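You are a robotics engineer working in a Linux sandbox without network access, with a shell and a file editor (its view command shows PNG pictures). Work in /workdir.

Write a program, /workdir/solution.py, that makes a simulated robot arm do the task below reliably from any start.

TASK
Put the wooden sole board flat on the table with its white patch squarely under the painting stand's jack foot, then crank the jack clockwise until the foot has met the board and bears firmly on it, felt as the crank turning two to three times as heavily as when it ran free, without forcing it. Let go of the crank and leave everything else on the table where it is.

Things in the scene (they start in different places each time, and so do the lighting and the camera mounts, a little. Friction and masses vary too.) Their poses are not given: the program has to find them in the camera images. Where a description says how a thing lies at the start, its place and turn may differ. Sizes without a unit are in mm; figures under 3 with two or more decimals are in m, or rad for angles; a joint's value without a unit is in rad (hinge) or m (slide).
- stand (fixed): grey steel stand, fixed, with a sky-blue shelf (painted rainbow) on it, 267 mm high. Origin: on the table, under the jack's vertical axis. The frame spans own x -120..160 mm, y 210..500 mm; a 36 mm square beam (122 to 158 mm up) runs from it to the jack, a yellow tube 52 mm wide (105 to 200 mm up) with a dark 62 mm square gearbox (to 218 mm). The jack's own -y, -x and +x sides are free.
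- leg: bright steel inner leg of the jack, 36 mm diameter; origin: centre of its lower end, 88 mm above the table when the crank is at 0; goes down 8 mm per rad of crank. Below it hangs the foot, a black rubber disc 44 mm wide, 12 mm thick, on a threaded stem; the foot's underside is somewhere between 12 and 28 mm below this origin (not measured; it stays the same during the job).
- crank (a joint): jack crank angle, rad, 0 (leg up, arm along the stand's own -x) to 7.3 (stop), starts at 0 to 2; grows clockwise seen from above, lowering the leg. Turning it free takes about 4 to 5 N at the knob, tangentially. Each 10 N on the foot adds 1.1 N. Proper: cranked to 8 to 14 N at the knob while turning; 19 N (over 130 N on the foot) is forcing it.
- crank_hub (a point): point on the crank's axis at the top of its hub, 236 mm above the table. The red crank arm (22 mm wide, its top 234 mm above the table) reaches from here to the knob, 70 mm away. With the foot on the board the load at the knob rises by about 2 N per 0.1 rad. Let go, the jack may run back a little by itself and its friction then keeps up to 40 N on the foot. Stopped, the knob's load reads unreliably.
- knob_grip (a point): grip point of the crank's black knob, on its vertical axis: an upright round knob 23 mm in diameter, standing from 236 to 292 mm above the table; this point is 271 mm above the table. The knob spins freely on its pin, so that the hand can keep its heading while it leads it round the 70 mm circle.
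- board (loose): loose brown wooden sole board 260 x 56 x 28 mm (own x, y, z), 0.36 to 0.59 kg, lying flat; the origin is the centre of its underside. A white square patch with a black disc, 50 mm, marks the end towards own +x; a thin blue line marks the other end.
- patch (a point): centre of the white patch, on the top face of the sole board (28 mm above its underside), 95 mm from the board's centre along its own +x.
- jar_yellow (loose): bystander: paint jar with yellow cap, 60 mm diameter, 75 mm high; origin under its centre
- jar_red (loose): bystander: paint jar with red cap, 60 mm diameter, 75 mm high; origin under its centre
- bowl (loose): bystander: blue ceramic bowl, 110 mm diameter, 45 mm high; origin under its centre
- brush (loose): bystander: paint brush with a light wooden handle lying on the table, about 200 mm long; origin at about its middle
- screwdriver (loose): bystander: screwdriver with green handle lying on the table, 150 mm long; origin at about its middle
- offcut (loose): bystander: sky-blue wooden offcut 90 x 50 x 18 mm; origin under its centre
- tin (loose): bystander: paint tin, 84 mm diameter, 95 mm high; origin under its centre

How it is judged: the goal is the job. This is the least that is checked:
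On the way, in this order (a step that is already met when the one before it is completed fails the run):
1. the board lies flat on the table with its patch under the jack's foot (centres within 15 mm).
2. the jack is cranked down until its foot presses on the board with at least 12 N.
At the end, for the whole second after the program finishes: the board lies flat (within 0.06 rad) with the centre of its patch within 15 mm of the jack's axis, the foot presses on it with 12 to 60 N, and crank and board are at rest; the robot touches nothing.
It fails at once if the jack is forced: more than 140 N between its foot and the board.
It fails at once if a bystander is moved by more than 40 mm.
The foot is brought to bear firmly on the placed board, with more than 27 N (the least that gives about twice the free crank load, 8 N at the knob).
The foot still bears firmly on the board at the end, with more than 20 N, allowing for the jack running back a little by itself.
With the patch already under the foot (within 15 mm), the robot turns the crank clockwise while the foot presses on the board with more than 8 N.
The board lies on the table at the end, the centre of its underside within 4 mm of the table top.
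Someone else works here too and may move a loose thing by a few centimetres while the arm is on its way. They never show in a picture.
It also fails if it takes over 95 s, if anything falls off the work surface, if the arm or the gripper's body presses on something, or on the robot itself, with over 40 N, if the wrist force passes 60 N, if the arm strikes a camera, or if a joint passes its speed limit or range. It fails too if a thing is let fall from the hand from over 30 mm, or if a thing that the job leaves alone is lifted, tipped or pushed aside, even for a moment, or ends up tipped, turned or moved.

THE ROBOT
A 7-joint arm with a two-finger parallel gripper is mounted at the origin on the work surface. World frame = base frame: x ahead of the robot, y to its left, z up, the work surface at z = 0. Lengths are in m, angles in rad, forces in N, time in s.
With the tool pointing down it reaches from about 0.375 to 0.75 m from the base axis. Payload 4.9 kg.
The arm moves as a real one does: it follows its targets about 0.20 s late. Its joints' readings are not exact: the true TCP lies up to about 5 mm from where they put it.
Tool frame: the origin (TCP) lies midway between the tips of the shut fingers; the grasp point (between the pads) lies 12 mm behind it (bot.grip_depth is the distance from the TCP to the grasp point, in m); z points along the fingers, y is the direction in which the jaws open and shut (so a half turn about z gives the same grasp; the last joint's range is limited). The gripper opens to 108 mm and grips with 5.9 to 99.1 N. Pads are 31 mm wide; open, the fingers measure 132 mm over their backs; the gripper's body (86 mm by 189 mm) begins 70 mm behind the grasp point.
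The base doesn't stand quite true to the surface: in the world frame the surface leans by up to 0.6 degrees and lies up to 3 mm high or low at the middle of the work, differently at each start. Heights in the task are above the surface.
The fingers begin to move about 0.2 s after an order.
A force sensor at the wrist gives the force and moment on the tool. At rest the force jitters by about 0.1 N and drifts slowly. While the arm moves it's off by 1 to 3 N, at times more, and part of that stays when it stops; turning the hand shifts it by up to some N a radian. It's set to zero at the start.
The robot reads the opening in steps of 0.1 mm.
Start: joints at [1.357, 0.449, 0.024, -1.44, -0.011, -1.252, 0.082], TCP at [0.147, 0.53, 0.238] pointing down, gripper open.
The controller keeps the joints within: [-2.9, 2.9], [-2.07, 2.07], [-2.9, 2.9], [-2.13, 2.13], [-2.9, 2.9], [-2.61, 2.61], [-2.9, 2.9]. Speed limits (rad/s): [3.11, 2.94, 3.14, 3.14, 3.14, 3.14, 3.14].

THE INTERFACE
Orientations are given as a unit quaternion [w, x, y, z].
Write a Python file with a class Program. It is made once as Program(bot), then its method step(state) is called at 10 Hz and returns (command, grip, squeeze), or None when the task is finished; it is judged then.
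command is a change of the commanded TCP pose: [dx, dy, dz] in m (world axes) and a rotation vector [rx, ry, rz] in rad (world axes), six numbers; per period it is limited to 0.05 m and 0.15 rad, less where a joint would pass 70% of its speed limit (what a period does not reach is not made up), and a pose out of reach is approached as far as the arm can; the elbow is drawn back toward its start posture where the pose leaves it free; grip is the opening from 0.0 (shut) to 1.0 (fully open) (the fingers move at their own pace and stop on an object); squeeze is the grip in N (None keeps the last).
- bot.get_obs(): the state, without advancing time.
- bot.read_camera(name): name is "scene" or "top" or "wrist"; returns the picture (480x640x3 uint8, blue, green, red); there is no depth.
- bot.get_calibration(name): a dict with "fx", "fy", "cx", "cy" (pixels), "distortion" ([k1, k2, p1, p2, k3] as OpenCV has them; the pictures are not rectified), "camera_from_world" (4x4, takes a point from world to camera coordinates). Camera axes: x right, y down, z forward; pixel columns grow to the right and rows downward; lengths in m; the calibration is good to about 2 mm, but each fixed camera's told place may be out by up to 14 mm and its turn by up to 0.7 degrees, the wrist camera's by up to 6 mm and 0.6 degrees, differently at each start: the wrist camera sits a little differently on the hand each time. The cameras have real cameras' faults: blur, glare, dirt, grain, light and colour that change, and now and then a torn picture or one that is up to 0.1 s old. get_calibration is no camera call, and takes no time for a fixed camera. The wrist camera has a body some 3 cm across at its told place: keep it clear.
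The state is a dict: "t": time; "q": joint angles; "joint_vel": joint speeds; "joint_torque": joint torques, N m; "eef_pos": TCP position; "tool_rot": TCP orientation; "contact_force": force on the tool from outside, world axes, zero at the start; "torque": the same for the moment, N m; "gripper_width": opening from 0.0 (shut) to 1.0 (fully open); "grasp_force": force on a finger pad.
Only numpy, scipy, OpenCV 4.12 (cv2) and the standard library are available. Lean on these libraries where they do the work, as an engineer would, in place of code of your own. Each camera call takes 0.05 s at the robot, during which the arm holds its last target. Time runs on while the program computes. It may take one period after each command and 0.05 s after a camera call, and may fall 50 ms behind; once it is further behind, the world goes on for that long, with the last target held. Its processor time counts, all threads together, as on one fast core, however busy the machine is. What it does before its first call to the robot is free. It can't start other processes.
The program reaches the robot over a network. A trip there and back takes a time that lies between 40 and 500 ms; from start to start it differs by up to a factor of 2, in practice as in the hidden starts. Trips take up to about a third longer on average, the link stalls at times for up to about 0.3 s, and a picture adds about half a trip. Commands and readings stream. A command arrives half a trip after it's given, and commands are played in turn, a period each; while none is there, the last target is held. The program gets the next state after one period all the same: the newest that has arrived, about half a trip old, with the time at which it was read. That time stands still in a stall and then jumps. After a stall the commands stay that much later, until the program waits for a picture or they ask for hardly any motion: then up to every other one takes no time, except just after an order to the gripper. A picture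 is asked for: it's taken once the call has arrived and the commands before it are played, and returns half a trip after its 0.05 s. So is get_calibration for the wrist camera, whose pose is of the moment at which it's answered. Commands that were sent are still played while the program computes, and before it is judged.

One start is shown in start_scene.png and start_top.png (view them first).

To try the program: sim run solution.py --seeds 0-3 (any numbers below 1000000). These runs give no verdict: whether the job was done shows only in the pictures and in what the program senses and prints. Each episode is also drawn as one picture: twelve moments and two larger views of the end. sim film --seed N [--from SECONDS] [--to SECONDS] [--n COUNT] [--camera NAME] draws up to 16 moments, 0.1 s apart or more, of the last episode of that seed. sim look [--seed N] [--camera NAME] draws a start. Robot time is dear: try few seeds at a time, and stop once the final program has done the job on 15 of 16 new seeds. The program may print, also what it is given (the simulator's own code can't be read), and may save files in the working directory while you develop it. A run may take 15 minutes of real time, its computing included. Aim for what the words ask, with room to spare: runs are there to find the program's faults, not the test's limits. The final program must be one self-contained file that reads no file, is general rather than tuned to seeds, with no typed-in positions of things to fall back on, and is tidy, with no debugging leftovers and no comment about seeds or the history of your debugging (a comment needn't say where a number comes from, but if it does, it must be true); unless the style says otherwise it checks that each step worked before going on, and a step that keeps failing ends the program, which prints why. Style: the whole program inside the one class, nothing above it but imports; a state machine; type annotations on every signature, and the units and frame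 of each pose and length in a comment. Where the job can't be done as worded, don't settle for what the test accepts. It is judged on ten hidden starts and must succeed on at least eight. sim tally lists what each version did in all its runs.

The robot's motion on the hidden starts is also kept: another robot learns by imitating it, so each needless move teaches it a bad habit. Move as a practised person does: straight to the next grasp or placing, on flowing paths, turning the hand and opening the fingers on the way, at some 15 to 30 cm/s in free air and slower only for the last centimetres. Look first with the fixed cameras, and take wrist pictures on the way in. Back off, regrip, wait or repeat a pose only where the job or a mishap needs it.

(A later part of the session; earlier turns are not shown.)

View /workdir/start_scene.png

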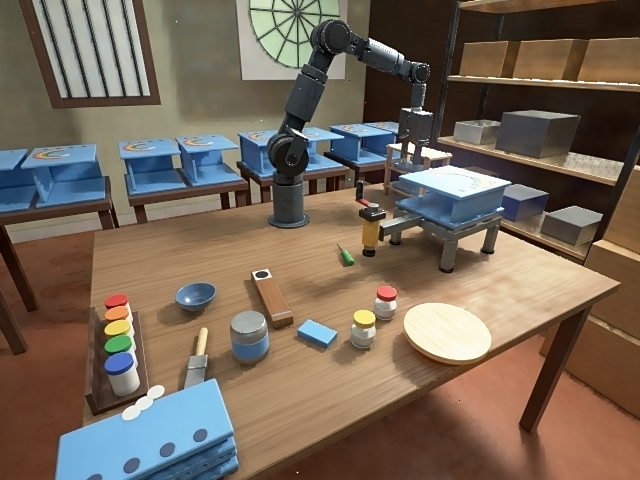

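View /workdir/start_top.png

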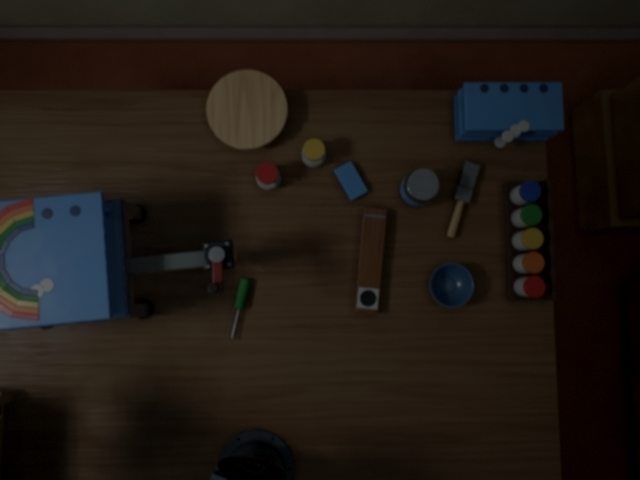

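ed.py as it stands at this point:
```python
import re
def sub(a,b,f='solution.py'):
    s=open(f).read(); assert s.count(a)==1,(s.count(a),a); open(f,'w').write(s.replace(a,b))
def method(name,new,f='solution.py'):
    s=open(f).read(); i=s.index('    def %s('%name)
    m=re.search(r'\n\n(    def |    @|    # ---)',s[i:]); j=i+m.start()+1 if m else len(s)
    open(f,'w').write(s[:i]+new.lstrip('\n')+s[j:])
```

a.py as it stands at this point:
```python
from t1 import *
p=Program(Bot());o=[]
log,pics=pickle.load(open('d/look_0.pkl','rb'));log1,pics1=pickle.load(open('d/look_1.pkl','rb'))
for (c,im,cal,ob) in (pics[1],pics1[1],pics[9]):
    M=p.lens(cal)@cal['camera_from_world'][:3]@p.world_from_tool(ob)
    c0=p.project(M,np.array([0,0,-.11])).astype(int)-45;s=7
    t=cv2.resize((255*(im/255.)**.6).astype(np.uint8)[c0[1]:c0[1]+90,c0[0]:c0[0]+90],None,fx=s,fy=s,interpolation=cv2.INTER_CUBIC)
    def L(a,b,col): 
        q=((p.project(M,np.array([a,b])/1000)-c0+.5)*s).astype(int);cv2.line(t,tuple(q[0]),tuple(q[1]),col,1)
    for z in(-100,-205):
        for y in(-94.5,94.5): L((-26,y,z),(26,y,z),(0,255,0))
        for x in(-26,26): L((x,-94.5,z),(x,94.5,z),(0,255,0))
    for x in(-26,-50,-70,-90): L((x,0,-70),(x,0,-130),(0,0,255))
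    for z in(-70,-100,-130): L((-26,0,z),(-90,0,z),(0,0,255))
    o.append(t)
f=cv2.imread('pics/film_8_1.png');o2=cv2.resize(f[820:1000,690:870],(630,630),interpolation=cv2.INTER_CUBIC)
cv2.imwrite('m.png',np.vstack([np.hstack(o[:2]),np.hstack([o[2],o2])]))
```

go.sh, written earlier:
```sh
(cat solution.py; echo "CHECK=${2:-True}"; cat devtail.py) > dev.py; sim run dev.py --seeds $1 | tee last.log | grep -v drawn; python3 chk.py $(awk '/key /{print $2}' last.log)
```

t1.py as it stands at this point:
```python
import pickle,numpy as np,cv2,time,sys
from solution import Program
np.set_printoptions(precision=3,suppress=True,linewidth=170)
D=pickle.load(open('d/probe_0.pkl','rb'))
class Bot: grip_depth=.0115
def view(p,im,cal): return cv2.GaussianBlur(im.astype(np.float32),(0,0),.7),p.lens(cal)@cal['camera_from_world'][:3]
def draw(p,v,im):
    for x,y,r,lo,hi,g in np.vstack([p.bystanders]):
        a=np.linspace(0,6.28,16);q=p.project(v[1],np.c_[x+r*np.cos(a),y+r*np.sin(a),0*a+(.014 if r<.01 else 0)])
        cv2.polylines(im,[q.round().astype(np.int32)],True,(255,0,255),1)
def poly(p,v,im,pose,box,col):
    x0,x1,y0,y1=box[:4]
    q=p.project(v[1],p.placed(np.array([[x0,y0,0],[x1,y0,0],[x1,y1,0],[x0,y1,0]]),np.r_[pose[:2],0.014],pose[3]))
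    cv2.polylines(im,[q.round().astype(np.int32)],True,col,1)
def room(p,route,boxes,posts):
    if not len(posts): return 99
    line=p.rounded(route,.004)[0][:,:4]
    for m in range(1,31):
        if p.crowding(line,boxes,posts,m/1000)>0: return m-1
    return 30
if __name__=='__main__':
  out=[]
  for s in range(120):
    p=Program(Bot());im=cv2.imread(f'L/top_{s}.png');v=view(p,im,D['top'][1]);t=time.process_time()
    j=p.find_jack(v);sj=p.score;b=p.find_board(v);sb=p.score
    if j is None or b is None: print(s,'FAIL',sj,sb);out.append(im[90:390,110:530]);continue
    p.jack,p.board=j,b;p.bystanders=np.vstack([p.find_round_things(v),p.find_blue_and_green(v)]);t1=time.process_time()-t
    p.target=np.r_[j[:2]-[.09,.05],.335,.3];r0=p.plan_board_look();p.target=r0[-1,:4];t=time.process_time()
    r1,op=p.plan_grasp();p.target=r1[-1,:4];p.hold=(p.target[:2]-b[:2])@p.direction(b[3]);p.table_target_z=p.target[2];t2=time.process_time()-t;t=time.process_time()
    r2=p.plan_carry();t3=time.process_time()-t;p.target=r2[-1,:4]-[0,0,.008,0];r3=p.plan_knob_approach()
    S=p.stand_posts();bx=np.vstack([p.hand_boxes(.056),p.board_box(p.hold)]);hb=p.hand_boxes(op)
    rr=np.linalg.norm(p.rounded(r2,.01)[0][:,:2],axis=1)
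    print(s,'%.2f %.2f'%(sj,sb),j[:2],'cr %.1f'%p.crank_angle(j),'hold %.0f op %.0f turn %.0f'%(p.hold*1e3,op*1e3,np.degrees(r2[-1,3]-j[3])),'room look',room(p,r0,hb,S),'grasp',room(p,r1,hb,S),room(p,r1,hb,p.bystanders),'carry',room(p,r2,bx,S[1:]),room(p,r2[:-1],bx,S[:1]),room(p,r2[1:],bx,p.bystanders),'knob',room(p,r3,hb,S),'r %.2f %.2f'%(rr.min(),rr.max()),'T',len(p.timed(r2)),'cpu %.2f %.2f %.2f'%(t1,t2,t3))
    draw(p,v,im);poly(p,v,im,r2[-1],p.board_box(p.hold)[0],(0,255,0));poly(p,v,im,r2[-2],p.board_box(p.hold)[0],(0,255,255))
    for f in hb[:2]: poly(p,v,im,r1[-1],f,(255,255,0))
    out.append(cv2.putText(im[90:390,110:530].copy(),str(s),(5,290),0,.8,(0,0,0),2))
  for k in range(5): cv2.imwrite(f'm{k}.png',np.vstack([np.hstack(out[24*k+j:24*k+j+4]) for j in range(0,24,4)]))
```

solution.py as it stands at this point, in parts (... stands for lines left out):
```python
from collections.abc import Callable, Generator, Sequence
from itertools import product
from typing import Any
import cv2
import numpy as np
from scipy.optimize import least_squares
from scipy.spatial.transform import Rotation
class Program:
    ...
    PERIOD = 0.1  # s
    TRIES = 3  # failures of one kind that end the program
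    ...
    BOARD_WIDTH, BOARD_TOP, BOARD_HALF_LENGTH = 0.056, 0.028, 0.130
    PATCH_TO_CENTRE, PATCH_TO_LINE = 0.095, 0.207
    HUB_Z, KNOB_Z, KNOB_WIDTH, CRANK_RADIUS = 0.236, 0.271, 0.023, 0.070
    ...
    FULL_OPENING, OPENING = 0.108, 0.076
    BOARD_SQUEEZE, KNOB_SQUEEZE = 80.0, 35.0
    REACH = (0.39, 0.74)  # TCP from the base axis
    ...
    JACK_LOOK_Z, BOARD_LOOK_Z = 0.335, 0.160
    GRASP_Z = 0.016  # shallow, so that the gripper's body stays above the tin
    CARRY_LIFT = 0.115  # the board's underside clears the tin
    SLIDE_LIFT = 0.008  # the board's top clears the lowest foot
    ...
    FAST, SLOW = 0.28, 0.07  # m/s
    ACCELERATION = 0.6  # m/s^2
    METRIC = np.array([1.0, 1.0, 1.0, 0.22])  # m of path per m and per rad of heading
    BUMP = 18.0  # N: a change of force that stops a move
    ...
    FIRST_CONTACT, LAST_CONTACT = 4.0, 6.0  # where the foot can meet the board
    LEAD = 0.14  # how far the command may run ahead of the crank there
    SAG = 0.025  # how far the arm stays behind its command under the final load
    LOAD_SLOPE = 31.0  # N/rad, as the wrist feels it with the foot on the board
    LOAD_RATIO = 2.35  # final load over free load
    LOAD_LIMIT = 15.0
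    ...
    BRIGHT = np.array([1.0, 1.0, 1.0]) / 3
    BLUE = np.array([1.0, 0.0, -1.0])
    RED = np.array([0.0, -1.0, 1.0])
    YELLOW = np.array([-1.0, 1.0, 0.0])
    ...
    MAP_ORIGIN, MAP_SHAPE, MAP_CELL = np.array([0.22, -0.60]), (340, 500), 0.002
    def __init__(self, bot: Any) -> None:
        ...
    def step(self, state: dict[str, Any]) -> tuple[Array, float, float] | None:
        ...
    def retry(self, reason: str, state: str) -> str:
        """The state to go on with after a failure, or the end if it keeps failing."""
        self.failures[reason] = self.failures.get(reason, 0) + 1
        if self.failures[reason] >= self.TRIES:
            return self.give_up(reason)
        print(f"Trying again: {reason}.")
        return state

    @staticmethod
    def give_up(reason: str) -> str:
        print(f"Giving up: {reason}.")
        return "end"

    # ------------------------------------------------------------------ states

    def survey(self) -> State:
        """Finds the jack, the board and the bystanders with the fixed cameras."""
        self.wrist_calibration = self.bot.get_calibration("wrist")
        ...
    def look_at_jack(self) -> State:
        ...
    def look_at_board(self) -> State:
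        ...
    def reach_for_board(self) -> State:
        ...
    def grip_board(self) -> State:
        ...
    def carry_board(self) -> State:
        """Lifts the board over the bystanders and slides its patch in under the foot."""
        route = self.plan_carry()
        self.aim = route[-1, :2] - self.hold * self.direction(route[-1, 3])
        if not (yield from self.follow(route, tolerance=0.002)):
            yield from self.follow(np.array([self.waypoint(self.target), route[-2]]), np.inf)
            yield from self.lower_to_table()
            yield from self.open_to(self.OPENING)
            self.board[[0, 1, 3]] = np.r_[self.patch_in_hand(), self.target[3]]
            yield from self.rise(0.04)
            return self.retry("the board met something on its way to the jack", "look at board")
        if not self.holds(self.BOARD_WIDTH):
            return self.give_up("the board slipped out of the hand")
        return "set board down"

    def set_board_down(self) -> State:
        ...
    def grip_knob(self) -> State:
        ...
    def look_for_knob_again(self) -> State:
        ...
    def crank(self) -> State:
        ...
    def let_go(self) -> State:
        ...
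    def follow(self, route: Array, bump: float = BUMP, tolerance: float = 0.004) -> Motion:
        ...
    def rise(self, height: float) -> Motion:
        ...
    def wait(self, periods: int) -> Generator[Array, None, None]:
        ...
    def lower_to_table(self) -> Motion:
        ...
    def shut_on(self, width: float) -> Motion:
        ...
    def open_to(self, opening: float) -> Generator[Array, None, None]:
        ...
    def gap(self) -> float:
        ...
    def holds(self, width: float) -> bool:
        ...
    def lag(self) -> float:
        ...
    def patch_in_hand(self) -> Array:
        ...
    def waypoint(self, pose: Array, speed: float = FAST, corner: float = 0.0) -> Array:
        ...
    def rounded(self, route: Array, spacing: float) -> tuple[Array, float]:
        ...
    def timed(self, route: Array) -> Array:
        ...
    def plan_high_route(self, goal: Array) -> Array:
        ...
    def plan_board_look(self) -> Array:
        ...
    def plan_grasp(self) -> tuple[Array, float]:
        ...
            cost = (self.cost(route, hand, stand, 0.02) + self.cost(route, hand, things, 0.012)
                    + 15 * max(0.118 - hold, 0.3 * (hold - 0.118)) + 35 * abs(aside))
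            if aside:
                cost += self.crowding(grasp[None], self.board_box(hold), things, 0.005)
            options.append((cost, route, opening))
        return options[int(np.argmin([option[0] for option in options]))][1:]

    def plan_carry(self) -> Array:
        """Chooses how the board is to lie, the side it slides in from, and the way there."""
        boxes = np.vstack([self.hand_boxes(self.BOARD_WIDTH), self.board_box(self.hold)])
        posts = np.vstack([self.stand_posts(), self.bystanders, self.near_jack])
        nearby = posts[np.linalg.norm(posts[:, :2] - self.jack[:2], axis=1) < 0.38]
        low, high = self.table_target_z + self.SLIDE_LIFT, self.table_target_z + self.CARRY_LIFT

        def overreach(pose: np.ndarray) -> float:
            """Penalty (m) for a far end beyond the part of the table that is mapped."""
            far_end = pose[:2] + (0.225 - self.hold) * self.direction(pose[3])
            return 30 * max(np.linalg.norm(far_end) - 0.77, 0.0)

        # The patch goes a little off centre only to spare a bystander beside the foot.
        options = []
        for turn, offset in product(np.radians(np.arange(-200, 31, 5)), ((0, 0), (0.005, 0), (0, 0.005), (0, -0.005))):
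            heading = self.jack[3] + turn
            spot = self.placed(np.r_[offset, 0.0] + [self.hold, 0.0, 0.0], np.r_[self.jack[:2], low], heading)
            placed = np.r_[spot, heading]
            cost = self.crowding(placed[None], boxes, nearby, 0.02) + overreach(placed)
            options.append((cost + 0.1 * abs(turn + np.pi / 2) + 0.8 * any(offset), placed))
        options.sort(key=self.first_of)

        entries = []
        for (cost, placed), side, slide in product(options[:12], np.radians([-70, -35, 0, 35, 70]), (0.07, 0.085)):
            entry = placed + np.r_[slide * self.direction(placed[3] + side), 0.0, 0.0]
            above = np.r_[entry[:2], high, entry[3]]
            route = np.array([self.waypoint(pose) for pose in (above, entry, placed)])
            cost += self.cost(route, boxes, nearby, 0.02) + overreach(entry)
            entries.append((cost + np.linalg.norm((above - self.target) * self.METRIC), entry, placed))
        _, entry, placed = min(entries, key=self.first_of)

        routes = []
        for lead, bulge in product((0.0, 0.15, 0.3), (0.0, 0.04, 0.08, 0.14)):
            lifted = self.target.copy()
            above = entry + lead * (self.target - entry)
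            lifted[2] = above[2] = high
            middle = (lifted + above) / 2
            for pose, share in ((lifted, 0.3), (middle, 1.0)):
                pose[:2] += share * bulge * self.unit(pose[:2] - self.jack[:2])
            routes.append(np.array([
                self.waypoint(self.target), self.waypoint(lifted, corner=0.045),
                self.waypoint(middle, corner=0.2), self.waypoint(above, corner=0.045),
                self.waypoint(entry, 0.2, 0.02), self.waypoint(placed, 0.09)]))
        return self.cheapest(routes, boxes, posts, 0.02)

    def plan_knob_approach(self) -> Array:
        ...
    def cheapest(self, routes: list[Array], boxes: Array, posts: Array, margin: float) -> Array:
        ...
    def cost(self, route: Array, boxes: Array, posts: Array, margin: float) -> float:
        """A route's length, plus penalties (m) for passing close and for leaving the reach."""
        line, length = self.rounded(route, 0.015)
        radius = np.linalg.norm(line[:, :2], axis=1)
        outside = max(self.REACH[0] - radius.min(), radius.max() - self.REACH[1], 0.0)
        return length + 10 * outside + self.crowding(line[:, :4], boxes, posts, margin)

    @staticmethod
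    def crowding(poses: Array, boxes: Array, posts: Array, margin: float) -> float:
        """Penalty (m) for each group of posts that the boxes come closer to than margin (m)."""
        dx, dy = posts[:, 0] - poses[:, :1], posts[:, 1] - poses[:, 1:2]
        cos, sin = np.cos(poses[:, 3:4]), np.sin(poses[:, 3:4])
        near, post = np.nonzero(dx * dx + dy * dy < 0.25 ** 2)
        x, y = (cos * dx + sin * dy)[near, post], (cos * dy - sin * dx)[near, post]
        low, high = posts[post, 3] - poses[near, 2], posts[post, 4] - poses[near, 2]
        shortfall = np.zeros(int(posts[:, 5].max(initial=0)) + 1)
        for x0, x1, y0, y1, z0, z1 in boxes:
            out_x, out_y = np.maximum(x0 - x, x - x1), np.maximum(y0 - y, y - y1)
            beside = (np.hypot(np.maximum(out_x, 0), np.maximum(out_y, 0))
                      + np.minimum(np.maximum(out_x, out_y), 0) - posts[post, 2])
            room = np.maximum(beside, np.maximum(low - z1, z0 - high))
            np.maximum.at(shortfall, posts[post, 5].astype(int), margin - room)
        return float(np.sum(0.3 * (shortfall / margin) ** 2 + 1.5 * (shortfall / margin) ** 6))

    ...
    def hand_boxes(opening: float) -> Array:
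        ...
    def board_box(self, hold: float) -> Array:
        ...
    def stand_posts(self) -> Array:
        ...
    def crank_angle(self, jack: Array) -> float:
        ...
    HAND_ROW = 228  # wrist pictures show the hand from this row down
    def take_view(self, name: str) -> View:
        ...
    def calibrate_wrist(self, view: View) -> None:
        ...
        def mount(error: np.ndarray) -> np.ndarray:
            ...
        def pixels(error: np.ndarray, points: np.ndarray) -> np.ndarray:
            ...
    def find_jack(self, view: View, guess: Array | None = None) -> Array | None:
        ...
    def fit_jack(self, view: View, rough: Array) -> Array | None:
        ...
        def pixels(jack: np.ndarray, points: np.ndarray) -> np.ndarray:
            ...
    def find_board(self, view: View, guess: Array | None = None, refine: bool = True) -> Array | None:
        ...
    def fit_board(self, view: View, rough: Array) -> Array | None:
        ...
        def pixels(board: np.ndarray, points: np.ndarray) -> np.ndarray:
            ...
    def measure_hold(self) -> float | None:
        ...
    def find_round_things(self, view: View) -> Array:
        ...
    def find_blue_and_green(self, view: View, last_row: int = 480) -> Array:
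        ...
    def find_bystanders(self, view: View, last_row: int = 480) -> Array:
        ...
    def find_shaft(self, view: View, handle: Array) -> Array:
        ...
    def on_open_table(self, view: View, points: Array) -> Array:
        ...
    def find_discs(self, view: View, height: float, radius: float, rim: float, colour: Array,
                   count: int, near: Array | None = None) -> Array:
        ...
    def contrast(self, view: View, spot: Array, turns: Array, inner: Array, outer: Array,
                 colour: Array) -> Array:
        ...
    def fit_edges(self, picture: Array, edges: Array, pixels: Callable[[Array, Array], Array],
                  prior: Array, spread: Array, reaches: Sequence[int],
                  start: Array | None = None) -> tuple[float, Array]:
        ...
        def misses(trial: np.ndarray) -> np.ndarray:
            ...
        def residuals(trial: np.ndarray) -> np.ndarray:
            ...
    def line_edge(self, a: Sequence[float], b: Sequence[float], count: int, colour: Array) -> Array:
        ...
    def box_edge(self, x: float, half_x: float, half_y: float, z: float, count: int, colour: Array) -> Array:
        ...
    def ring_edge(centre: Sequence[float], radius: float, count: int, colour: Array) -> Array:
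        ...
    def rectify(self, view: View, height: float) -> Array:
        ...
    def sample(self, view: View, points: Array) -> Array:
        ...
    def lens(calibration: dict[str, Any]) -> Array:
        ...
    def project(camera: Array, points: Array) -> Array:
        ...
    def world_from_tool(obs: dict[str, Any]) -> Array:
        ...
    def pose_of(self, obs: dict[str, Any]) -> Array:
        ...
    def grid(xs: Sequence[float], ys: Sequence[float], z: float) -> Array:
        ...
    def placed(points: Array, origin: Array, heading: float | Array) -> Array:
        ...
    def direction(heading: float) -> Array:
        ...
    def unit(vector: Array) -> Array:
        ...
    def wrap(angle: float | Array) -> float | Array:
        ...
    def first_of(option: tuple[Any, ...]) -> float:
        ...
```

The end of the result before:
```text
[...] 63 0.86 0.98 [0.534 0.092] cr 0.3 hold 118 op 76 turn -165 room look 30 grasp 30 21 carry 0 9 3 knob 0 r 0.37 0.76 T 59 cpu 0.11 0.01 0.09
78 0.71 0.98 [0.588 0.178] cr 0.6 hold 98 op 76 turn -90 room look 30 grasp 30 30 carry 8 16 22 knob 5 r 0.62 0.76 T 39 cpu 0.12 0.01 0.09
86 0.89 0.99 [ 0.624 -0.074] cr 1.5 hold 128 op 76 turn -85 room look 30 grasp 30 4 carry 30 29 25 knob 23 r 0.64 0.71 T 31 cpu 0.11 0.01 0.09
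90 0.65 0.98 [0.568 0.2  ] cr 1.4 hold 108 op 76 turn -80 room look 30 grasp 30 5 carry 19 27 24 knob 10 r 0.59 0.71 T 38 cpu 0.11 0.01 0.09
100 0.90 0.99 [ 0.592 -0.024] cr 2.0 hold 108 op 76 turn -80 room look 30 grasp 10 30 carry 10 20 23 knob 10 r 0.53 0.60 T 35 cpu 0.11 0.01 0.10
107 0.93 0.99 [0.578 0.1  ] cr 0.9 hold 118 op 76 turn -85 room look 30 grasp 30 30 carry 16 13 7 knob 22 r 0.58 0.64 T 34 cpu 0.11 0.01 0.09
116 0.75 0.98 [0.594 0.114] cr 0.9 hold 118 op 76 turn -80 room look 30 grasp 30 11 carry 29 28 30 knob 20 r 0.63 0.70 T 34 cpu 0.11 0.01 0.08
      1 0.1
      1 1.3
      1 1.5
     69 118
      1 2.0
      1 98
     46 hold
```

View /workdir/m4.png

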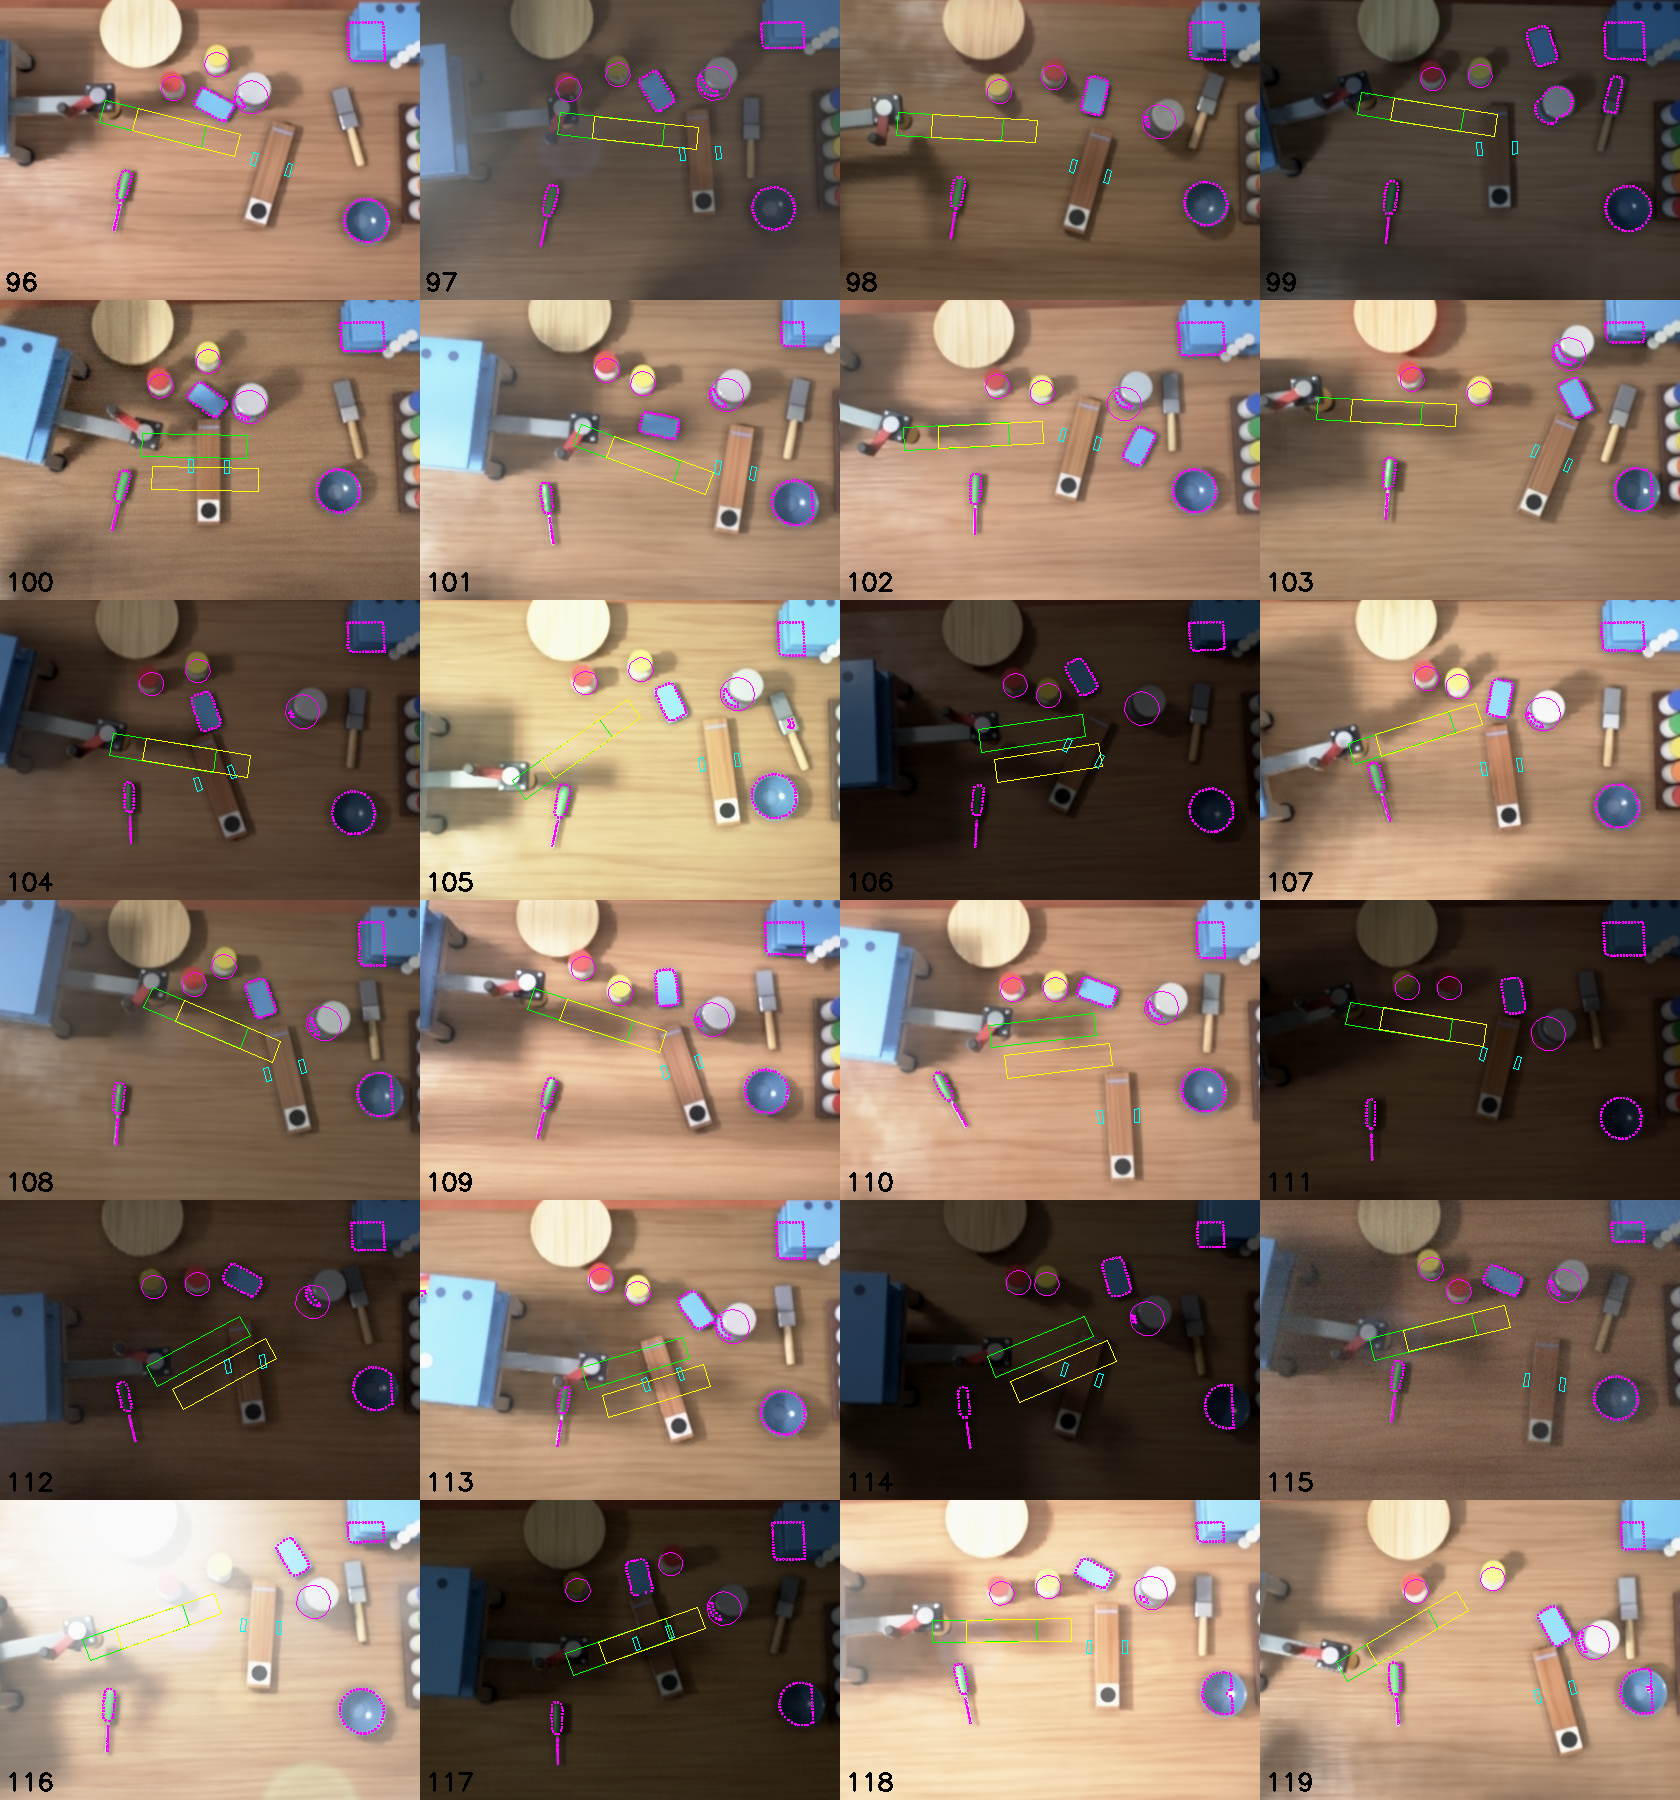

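```bash
cd /workdir; cat > e5.py <<'E'
from ed import *
sub("""        route = self.plan_carry()
""","""        route = self.plan_carry()
        if route is None:
            yield from self.let_go()
            return self.give_up("there is no clear way to bring the board under the foot")
""")
sub("def plan_carry(self) -> Array:","def plan_carry(self) -> Array | None:")
sub("""        return self.cheapest(routes, boxes, posts, 0.02)
""","""        route = self.cheapest(routes, boxes, posts, 0.02)
        way_in = self.rounded(route[-3:], 0.01)[0][:, :4]
        whole_way = self.rounded(route, 0.01)[0][:, :4]
        room = min(self.rooms(way_in, boxes, nearby).min(), self.rooms(whole_way, boxes, self.stand_posts()).min())
        return route if room > -0.003 else None
""")
sub("""    @staticmethod
    def crowding(poses: Array, boxes: Array, posts: Array, margin: float) -> float:
        \"\"\"Penalty (m) for each group of posts that the boxes come closer to than margin (m).\"\"\"
""","""    def crowding(self, poses: Array, boxes: Array, posts: Array, margin: float) -> float:
        \"\"\"Penalty (m) for each group of posts that the boxes come closer to than margin (m).\"\"\"
        shortfall = np.maximum(1 - self.rooms(poses, boxes, posts) / margin, 0.0)
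        return float(np.sum(0.3 * shortfall ** 2 + 1.5 * shortfall ** 6))

    @staticmethod
    def rooms(poses: Array, boxes: Array, posts: Array) -> Array:
        \"\"\"The least gap (m) between each group of posts and the boxes at any of the poses.\"\"\"
""")
sub("shortfall = np.zeros(int(","least = np.ones(int(")
sub("""            np.maximum.at(shortfall, posts[post, 5].astype(int), margin - room)
        return float(np.sum(0.3 * (shortfall / margin) ** 2 + 1.5 * (shortfall / margin) ** 6))
""","""            np.minimum.at(least, posts[post, 5].astype(int), room)
        return least
""")
sub("r2=p.plan_carry();","r2=p.plan_carry()\n    if r2 is None: print(s,'NO WAY');out.append(im[90:390,110:530]);continue\n    ",'t1.py')
E
python3 e5.py; bash go.sh 2,19,48,60
```

View /workdir/m.png

```text
seed 2: ran (28.6 s, 0.36 s of it while the program computed)
  peaks (forces smoothed over 0.04 s; joint_speed as a share of its limit): {'wrist_N': 23.25, 'joint_speed': 0.35}; upsets: ['board was moved 19 mm at 5.7 s']
  printed:
    key 76752
    Knob load: 3.7 N running free, 8.9 N on the board.
    look at jack@0.0 | look at board@3.8 | reach for board@6.2 | grip board@8.1 | hold=0.1187 | carry board@8.7 | set board down@12.6 | hold=0.1186 | grip knob@14.4 | crank@18.2 | let go@23.6 | end@25.0
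    jack [ 0.4323 -0.0331 -0.0032 -0.4987  1.4401] end angle 4.70 board [ 0.4423 -0.3596 -0.0014  0.117 ] hold 0.1186 aim [-0. -0.]
seed 19: ran (30.65 s, 0.37 s of it while the program computed)
  peaks (forces smoothed over 0.04 s; joint_speed as a share of its limit): {'wrist_N': 21.74, 'joint_speed': 0.22}
  printed:
    key 72104
    Knob load: 4.1 N running free, 9.3 N on the board.
    look at jack@0.0 | look at board@3.6 | reach for board@6.1 | grip board@7.9 | hold=0.1093 | carry board@8.5 | set board down@13.2 | hold=0.1094 | grip knob@15.6 | crank@19.6 | let go@25.3 | end@26.7
    jack [ 0.447   0.1156 -0.002  -0.3197  2.2064] end angle 4.72 board [ 0.4335 -0.2859 -0.0009  0.3512] hold 0.1094 aim [-0.0001  0.005 ]
seed 48: ran (25.9 s, 0.45 s of it while the program computed)
  peaks (forces smoothed over 0.04 s; joint_speed as a share of its limit): {'wrist_N': 36.58, 'joint_speed': 0.66}; upsets: ['board was moved 16 mm at 6.1 s']
  printed:
    key 93309
    Giving up: the crank jams at 3.0 rad.
    look at jack@0.0 | look at board@4.3 | reach for board@7.1 | grip board@9.2 | hold=0.1185 | carry board@9.9 | set board down@14.3 | hold=0.1187 | grip knob@16.6 | crank@20.2 | end@24.5
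    jack [ 0.7004  0.0965 -0.0041  0.2093  2.0448] end angle 3.03 board [ 0.4543 -0.2926 -0.0008 -0.4041] hold 0.1187 aim [0. 0.]
seed 60: ran (35.2 s, 0.42 s of it while the program computed)
  peaks (forces smoothed over 0.04 s; joint_speed as a share of its limit): {'wrist_N': 33.64, 'joint_speed': 0.63}
  printed:
    key 83690
    Knob load: 4.0 N running free, 10.6 N on the board.
    look at jack@0.0 | look at board@4.1 | reach for board@6.8 | grip board@8.6 | hold=0.1181 | carry board@9.2 | set board down@13.9 | hold=0.1184 | grip knob@16.1 | crank@19.8 | let go@29.2 | end@30.7
    jack [0.6926 0.1382 0.001  0.1112 3.2095] end angle 6.07 board [ 0.382  -0.2467 -0.0001  0.0029] hold 0.1184 aim [0. 0.]
4 run
76752 loads [4.  4.  3.5 3.7 4.3 3.6 3.7 3.7 3.3 3.9 4.5 5.5 6.6 7.1 8.  8.9 9.2 9.3 9.2 9.1] maxrad 4.1 maxz 14.2 end 4.70
    [2.1, 2.4, 1.3, 1.7, 6.4, 27.3, 1.9, 15.1, 9.7, 1.9]
72104 loads [4.  3.9 4.4 3.9 4.1 4.2 4.4 4.3 5.  5.9 7.5 8.2 8.8 8.9 8.9 9.3 9.5 9.5 9.6 9.4] maxrad 4.7 maxz 15.7 end 4.74
    [2.0, 2.1, 2.1, 0.6, 7.0, 19.5, 1.9, 17.0, 9.5, 1.6]
93309 loads [ 2.4  2.2  2.4  4.3  5.3  5.5  5.7  4.7  5.3  5.1  4.7  5.   4.6  5.5  4.1  5.   4.7  4.9  1.1 -9.6] maxrad 24.3 maxz 33.6 end 3.32
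    [2.6, 1.6, 2.3, 6.1, 6.4, 12.9, 1.6, 36.8]
83690 loads [ 3.7  3.6  3.6  3.8  3.8  3.9  3.5  4.1  4.4  5.2  6.6  7.3  8.5  8.5 10.5 11.3 11.5 11.6 11.6 11.9] maxrad 25.0 maxz 33.9 end 6.02
    [2.1, 1.8, 2.0, 2.1, 6.7, 7.4, 2.5, 33.9, 12.7, 2.2]
```

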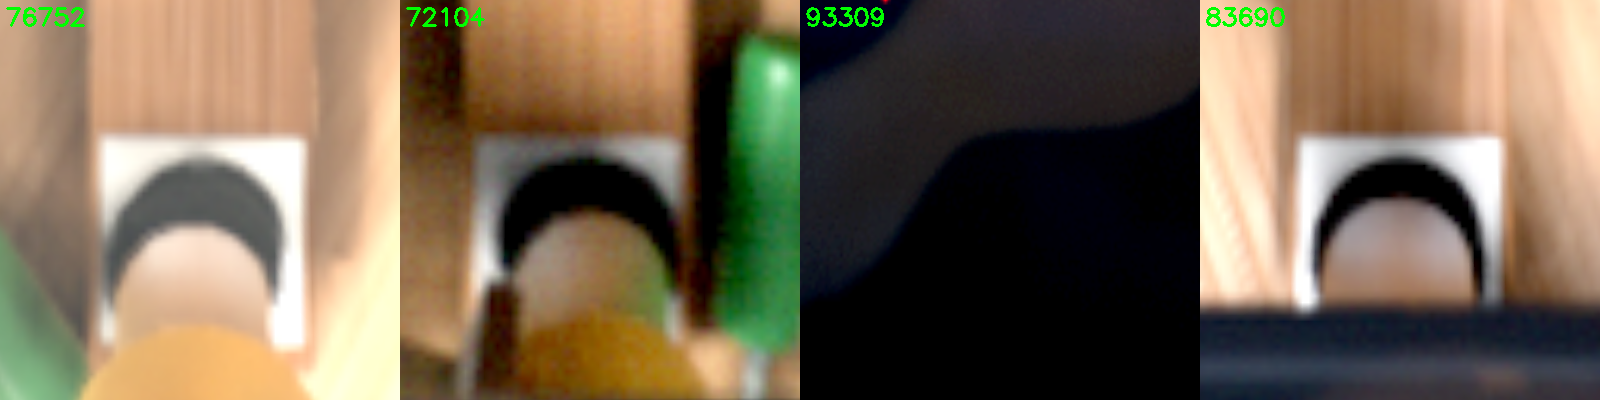

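```bash
cd /workdir; cat > a.py <<'E'
import pickle,numpy as np,glob
from solution import Program as P
from scipy.optimize import least_squares
np.set_printoptions(precision=3,suppress=True,linewidth=170)
for k in('93309','83690'):
  D=pickle.load(open(f'd/run_{k}.pkl','rb'));n0=0
  for n,st,c,op in D['log']:
    if n=='crank' and n0<36:
        n0+=1;T=P.world_from_tool(st);print('%.2f'%st['t'],'r %.4f cmd %.4f z %.4f %.4f'%(np.hypot(*st['eef_pos'][:2]),np.hypot(*c[:2]),st['eef_pos'][2],c[2]),st['q'],T[:2,2],st['contact_force'].round(0))
# planar fit
X=[]
for f in glob.glob('d/run_*.pkl'):
  for n,st,c,op in pickle.load(open(f,'rb'))['log'][::3]:
    q=st['q']
    if abs(q[2])<.1: X.append([q[1],q[3],q[5],np.hypot(*st['eef_pos'][:2]),st['eef_pos'][2]])
X=np.array(X);a=X[:,0];b=a-X[:,1];c=b-X[:,2]
def f(v): return np.r_[v[1]*np.sin(a)+v[2]*np.sin(b)+v[3]*np.sin(c)+v[4]*np.cos(a)+v[5]*np.cos(b)-X[:,3],v[0]+v[1]*np.cos(a)+v[2]*np.cos(b)+v[3]*np.cos(c)-v[4]*np.sin(a)-v[5]*np.sin(b)-X[:,4]]
r=least_squares(f,[.3,.4,.4,.3,0,0]);print(r.x,r.fun.std(),len(X))
E
python3 a.py
```

```text
20.22 r 0.6871 cmd 0.6898 z 0.2557 0.2555 [ 0.228  0.743  0.153 -0.875 -0.102 -1.53   2.404] [-0.001  0.001] [-4.  2.  5.]
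20.32 r 0.6871 cmd 0.6953 z 0.2556 0.2556 [ 0.228  0.743  0.154 -0.875 -0.103 -1.53   2.404] [-0.001  0.001] [-4.  3.  7.]
20.41 r 0.6871 cmd 0.7036 z 0.2556 0.2557 [ 0.227  0.743  0.154 -0.875 -0.103 -1.531  2.405] [-0.001  0.001] [-4.  2.  7.]
20.51 r 0.6875 cmd 0.7147 z 0.2558 0.2557 [ 0.227  0.745  0.157 -0.87  -0.106 -1.535  2.406] [-0.002 -0.   ] [-6.  1. -1.]
20.62 r 0.6914 cmd 0.7256 z 0.2558 0.2557 [ 0.227  0.756  0.162 -0.849 -0.111 -1.546  2.408] [-0.003 -0.   ] [-6.  1. -2.]
20.72 r 0.6978 cmd 0.7359 z 0.2558 0.2557 [ 0.227  0.774  0.171 -0.814 -0.119 -1.564  2.41 ] [-0.003 -0.001] [-6.  2. -3.]
20.82 r 0.7076 cmd 0.7455 z 0.2559 0.2556 [ 0.225  0.803  0.186 -0.757 -0.133 -1.593  2.41 ] [-0.003 -0.001] [-6.  2. -3.]
20.92 r 0.7173 cmd 0.7540 z 0.2558 0.2556 [ 0.223  0.834  0.2   -0.697 -0.148 -1.624  2.409] [-0.003 -0.001] [-5.  2. -2.]
21.01 r 0.7271 cmd 0.7614 z 0.2559 0.2556 [ 0.22   0.867  0.217 -0.63  -0.165 -1.658  2.404] [-0.002 -0.001] [-6.  2. -1.]
21.12 r 0.7380 cmd 0.7675 z 0.2559 0.2556 [ 0.215  0.91   0.239 -0.541 -0.19  -1.705  2.395] [-0.002 -0.001] [-5.  1. -2.]
21.21 r 0.7466 cmd 0.7721 z 0.2560 0.2556 [ 0.211  0.949  0.262 -0.457 -0.217 -1.751  2.384] [-0.003 -0.002] [-5.  1. -5.]
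21.31 r 0.7555 cmd 0.7752 z 0.2558 0.2558 [ 0.207  0.997  0.301 -0.354 -0.264 -1.807  2.369] [-0.001 -0.006] [-3.  5. 11.]
21.43 r 0.7631 cmd 0.7768 z 0.2555 0.2562 [ 0.184  1.024  0.444 -0.284 -0.404 -1.858  2.363] [ 0.003 -0.011] [-2.  5. 24.]
21.52 r 0.7664 cmd 0.7767 z 0.2553 0.2568 [ 0.154  1.032  0.616 -0.258 -0.557 -1.895  2.361] [ 0.001 -0.006] [-3.  6. 31.]
21.62 r 0.7704 cmd 0.7751 z 0.2554 0.2574 [ 0.105  1.033  0.834 -0.258 -0.744 -1.924  2.363] [0.001 0.002] [ 2.  7. 32.]
21.72 r 0.7731 cmd 0.7725 z 0.2554 0.2579 [ 0.066  1.035  0.982 -0.268 -0.867 -1.941  2.362] [0.002 0.009] [ 5.  9. 29.]
21.82 r 0.7752 cmd 0.7752 z 0.2554 0.2554 [ 0.029  1.033  1.069 -0.292 -0.933 -1.944  2.364] [0.004 0.013] [12. 10. 33.]
21.90 r 0.7761 cmd 0.7752 z 0.2557 0.2554 [ 0.001  1.025  1.086 -0.325 -0.938 -1.933  2.368] [0.008 0.012] [17.  9. 21.]
22.02 r 0.7753 cmd 0.7752 z 0.2562 0.2554 [-0.028  1.01   1.061 -0.371 -0.907 -1.913  2.377] [0.01  0.004] [20.  1.  2.]
22.12 r 0.7755 cmd 0.7752 z 0.2561 0.2554 [-0.014  1.011  1.041 -0.366 -0.901 -1.911  2.386] [ 0.013 -0.005] [24. -8.  6.]
22.23 r 0.7756 cmd 0.7752 z 0.2557 0.2554 [ 0.012  1.015  1.032 -0.35  -0.895 -1.914  2.391] [ 0.011 -0.001] [10. -3. 10.]
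22.32 r 0.7722 cmd 0.7752 z 0.2542 0.2580 [ 0.024  1.018  1.025 -0.343 -0.889 -1.925  2.391] [ 0.    -0.002] [ 0. -1.  1.]
22.42 r 0.7712 cmd 0.7752 z 0.2526 0.2652 [ 0.03   1.021  1.019 -0.338 -0.884 -1.928  2.39 ] [-0.005 -0.001] [-1.  0. -0.]
22.52 r 0.7710 cmd 0.7752 z 0.2526 0.2774 [ 0.034  1.023  1.016 -0.33  -0.885 -1.931  2.386] [-0.006 -0.002] [-1.  1. -1.]
22.62 r 0.7709 cmd 0.7752 z 0.2549 0.2933 [ 0.037  1.028  1.043 -0.311 -0.923 -1.946  2.379] [-0.004 -0.009] [-0. -1. -0.]
22.73 r 0.7707 cmd 0.7752 z 0.2581 0.3055 [ 0.024  1.036  1.175 -0.303 -1.048 -1.978  2.377] [-0.006 -0.012] [-0.  0. -0.]
22.81 r 0.7700 cmd 0.7752 z 0.2624 0.3128 [ 0.001  1.043  1.33  -0.309 -1.181 -2.011  2.38 ] [-0.008 -0.007] [-1.  0. -1.]
22.91 r 0.7681 cmd 0.7752 z 0.2717 0.3154 [-0.028  1.052  1.526 -0.32  -1.351 -2.055  2.38 ] [-0.008 -0.001] [ 0.  0. -1.]
23.01 r 0.7654 cmd 0.7752 z 0.2829 0.3154 [-0.046  1.055  1.664 -0.325 -1.468 -2.089  2.378] [-0.005  0.007] [-1.  1.  1.]
23.12 r 0.7622 cmd 0.7752 z 0.2921 0.3154 [-0.055  1.052  1.732 -0.327 -1.532 -2.111  2.377] [-0.002  0.006] [-1. -0. -0.]
23.22 r 0.7604 cmd 0.7752 z 0.2976 0.3154 [-0.058  1.049  1.756 -0.327 -1.557 -2.121  2.376] [0.    0.003] [-0. -1. -0.]
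23.32 r 0.7595 cmd 0.7752 z 0.3006 0.3154 [-0.059  1.046  1.766 -0.329 -1.567 -2.125  2.376] [0.002 0.001] [0. 0. 0.]
23.42 r 0.7591 cmd 0.7752 z 0.3018 0.3154 [-0.059  1.045  1.769 -0.329 -1.571 -2.127  2.375] [ 0.003 -0.   ] [-1.  0. -0.]
23.51 r 0.7590 cmd 0.7752 z 0.3023 0.3154 [-0.06   1.045  1.772 -0.33  -1.573 -2.127  2.375] [ 0.003 -0.   ] [-0.  0.  0.]
23.62 r 0.7589 cmd 0.7752 z 0.3025 0.3154 [-0.06   1.045  1.772 -0.33  -1.573 -2.127  2.375] [ 0.004 -0.   ] [-1.  0.  0.]
23.73 r 0.7589 cmd 0.7752 z 0.3028 0.3154 [-0.06   1.044  1.772 -0.33  -1.573 -2.127  2.375] [ 0.004 -0.   ] [-1.  0.  0.]
19.75 r 0.6362 cmd 0.6373 z 0.2603 0.2605 [ 0.225  0.619  0.095 -1.09  -0.055 -1.437  2.206] [-0.003  0.   ] [-2.  3.  2.]
19.85 r 0.6363 cmd 0.6384 z 0.2604 0.2605 [ 0.225  0.618  0.096 -1.091 -0.055 -1.437  2.206] [-0.002  0.   ] [-5.  1.  0.]
19.94 r 0.6363 cmd 0.6410 z 0.2604 0.2605 [ 0.224  0.618  0.097 -1.091 -0.056 -1.436  2.206] [-0.002  0.   ] [-6.  2.  0.]
20.05 r 0.6363 cmd 0.6461 z 0.2604 0.2605 [ 0.224  0.618  0.098 -1.091 -0.057 -1.437  2.208] [-0.002 -0.   ] [-7. -0.  0.]
20.15 r 0.6364 cmd 0.6528 z 0.2605 0.2604 [ 0.225  0.618  0.098 -1.091 -0.059 -1.437  2.212] [-0.002 -0.003] [-5. -4. -4.]
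20.24 r 0.6370 cmd 0.6610 z 0.2605 0.2604 [ 0.23   0.62   0.1   -1.088 -0.061 -1.439  2.22 ] [-0.002 -0.003] [-6. -4. -6.]
20.35 r 0.6391 cmd 0.6702 z 0.2605 0.2603 [ 0.24   0.625  0.104 -1.078 -0.063 -1.445  2.233] [-0.003 -0.003] [-8. -3. -6.]
20.45 r 0.6430 cmd 0.6803 z 0.2606 0.2602 [ 0.251  0.635  0.111 -1.061 -0.067 -1.454  2.247] [-0.004 -0.003] [-10.  -2.  -5.]
20.55 r 0.6491 cmd 0.6909 z 0.2606 0.2602 [ 0.262  0.649  0.118 -1.035 -0.072 -1.466  2.262] [-0.005 -0.002] [-11.  -0.  -4.]
20.64 r 0.6562 cmd 0.7019 z 0.2606 0.2602 [ 0.27   0.665  0.127 -1.005 -0.078 -1.48   2.274] [-0.005 -0.001] [-10.   1.  -4.]
20.74 r 0.6653 cmd 0.7128 z 0.2607 0.2601 [ 0.278  0.687  0.137 -0.966 -0.086 -1.498  2.286] [-0.004 -0.   ] [-10.   2.  -4.]
20.85 r 0.6762 cmd 0.7236 z 0.2607 0.2601 [ 0.283  0.713  0.15  -0.916 -0.096 -1.521  2.296] [-0.003  0.001] [-9.  3. -3.]
20.95 r 0.6869 cmd 0.7338 z 0.2608 0.2601 [ 0.285  0.741  0.163 -0.863 -0.108 -1.546  2.303] [-0.002  0.001] [-8.  3. -2.]
21.05 r 0.6980 cmd 0.7432 z 0.2609 0.2601 [ 0.285  0.771  0.177 -0.805 -0.122 -1.574  2.307] [-0.001  0.001] [-6.  2. -3.]
21.05 r 0.6980 cmd 0.7516 z 0.2609 0.2601 [ 0.285  0.771  0.177 -0.805 -0.122 -1.574  2.307] [-0.001  0.001] [-6.  2. -3.]
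21.25 r 0.7199 cmd 0.7589 z 0.2610 0.2601 [ 0.282  0.84   0.209 -0.67  -0.156 -1.642  2.305] [-0. -0.] [-5.  1. -3.]
21.34 r 0.7293 cmd 0.7648 z 0.2611 0.2601 [ 0.278  0.873  0.226 -0.603 -0.174 -1.677  2.3  ] [ 0. -0.] [-6.  1. -3.]
21.45 r 0.7395 cmd 0.7693 z 0.2612 0.2600 [ 0.274  0.915  0.249 -0.515 -0.199 -1.724  2.29 ] [-0.    -0.001] [-4.  2. -5.]
21.55 r 0.7484 cmd 0.7722 z 0.2613 0.2599 [ 0.27   0.959  0.274 -0.421 -0.23  -1.775  2.275] [-0.    -0.001] [-5.  2. -8.]
21.64 r 0.7566 cmd 0.7735 z 0.2613 0.2598 [ 0.266  1.001  0.327 -0.326 -0.294 -1.829  2.259] [ 0.004 -0.009] [-3.  5. -8.]
21.73 r 0.7618 cmd 0.7731 z 0.2609 0.2601 [ 0.254  1.03   0.441 -0.253 -0.41  -1.88   2.247] [ 0.005 -0.014] [-6.  0. 15.]
21.85 r 0.7667 cmd 0.7712 z 0.2605 0.2607 [ 0.215  1.041  0.678 -0.215 -0.623 -1.927  2.242] [ 0.004 -0.006] [-3.  4. 34.]
21.94 r 0.7697 cmd 0.7678 z 0.2605 0.2613 [ 0.173  1.037  0.847 -0.227 -0.764 -1.942  2.244] [0.004 0.004] [-0.  7. 30.]
22.05 r 0.7727 cmd 0.7639 z 0.2606 0.2618 [ 0.126  1.03   0.979 -0.259 -0.865 -1.946  2.249] [0.006 0.012] [ 7. 11. 27.]
22.15 r 0.7746 cmd 0.7604 z 0.2609 0.2621 [ 0.089  1.02   1.019 -0.303 -0.885 -1.932  2.256] [0.01  0.013] [14. 12. 16.]
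22.25 r 0.7749 cmd 0.7576 z 0.2611 0.2622 [ 0.056  1.004  1.006 -0.353 -0.861 -1.908  2.263] [0.015 0.009] [20.  9.  8.]
22.34 r 0.7734 cmd 0.7561 z 0.2612 0.2622 [ 0.03   0.986  0.973 -0.403 -0.818 -1.882  2.269] [0.018 0.005] [25.  7. -1.]
22.45 r 0.7697 cmd 0.7553 z 0.2614 0.2621 [ 0.003  0.963  0.927 -0.46  -0.764 -1.851  2.274] [0.018 0.   ] [25.  1. -7.]
22.48 r 0.7683 cmd 0.7543 z 0.2614 0.2620 [-0.004  0.956  0.914 -0.476 -0.748 -1.843  2.275] [ 0.017 -0.001] [24. -0. -8.]
22.65 r 0.7614 cmd 0.7531 z 0.2613 0.2619 [-0.027  0.93   0.856 -0.533 -0.684 -1.811  2.275] [ 0.013 -0.004] [ 19.  -4. -10.]
22.75 r 0.7585 cmd 0.7517 z 0.2613 0.2617 [-0.031  0.92   0.827 -0.551 -0.655 -1.799  2.271] [ 0.011 -0.005] [16. -5. -9.]
22.85 r 0.7566 cmd 0.7501 z 0.2612 0.2617 [-0.031  0.914  0.802 -0.559 -0.631 -1.791  2.266] [ 0.009 -0.004] [12. -3. -5.]
22.90 r 0.7557 cmd 0.7484 z 0.2611 0.2617 [-0.031  0.912  0.79  -0.562 -0.62  -1.788  2.263] [ 0.008 -0.004] [11. -3. -4.]
23.03 r 0.7537 cmd 0.7480 z 0.2610 0.2617 [-0.029  0.906  0.759 -0.571 -0.592 -1.778  2.256] [ 0.007 -0.003] [ 8. -1. -1.]
23.14 r 0.7519 cmd 0.7475 z 0.2610 0.2617 [-0.028  0.9    0.734 -0.58  -0.57  -1.769  2.25 ] [ 0.006 -0.003] [ 7. -1. -1.]
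23.24 r 0.7502 cmd 0.7455 z 0.2610 0.2617 [-0.027  0.894  0.713 -0.589 -0.55  -1.761  2.246] [ 0.006 -0.002] [ 6. -0.  0.]
[ 0.424  0.473  0.366  0.48  -0.001  0.017] 0.0028179229119555346 407
```

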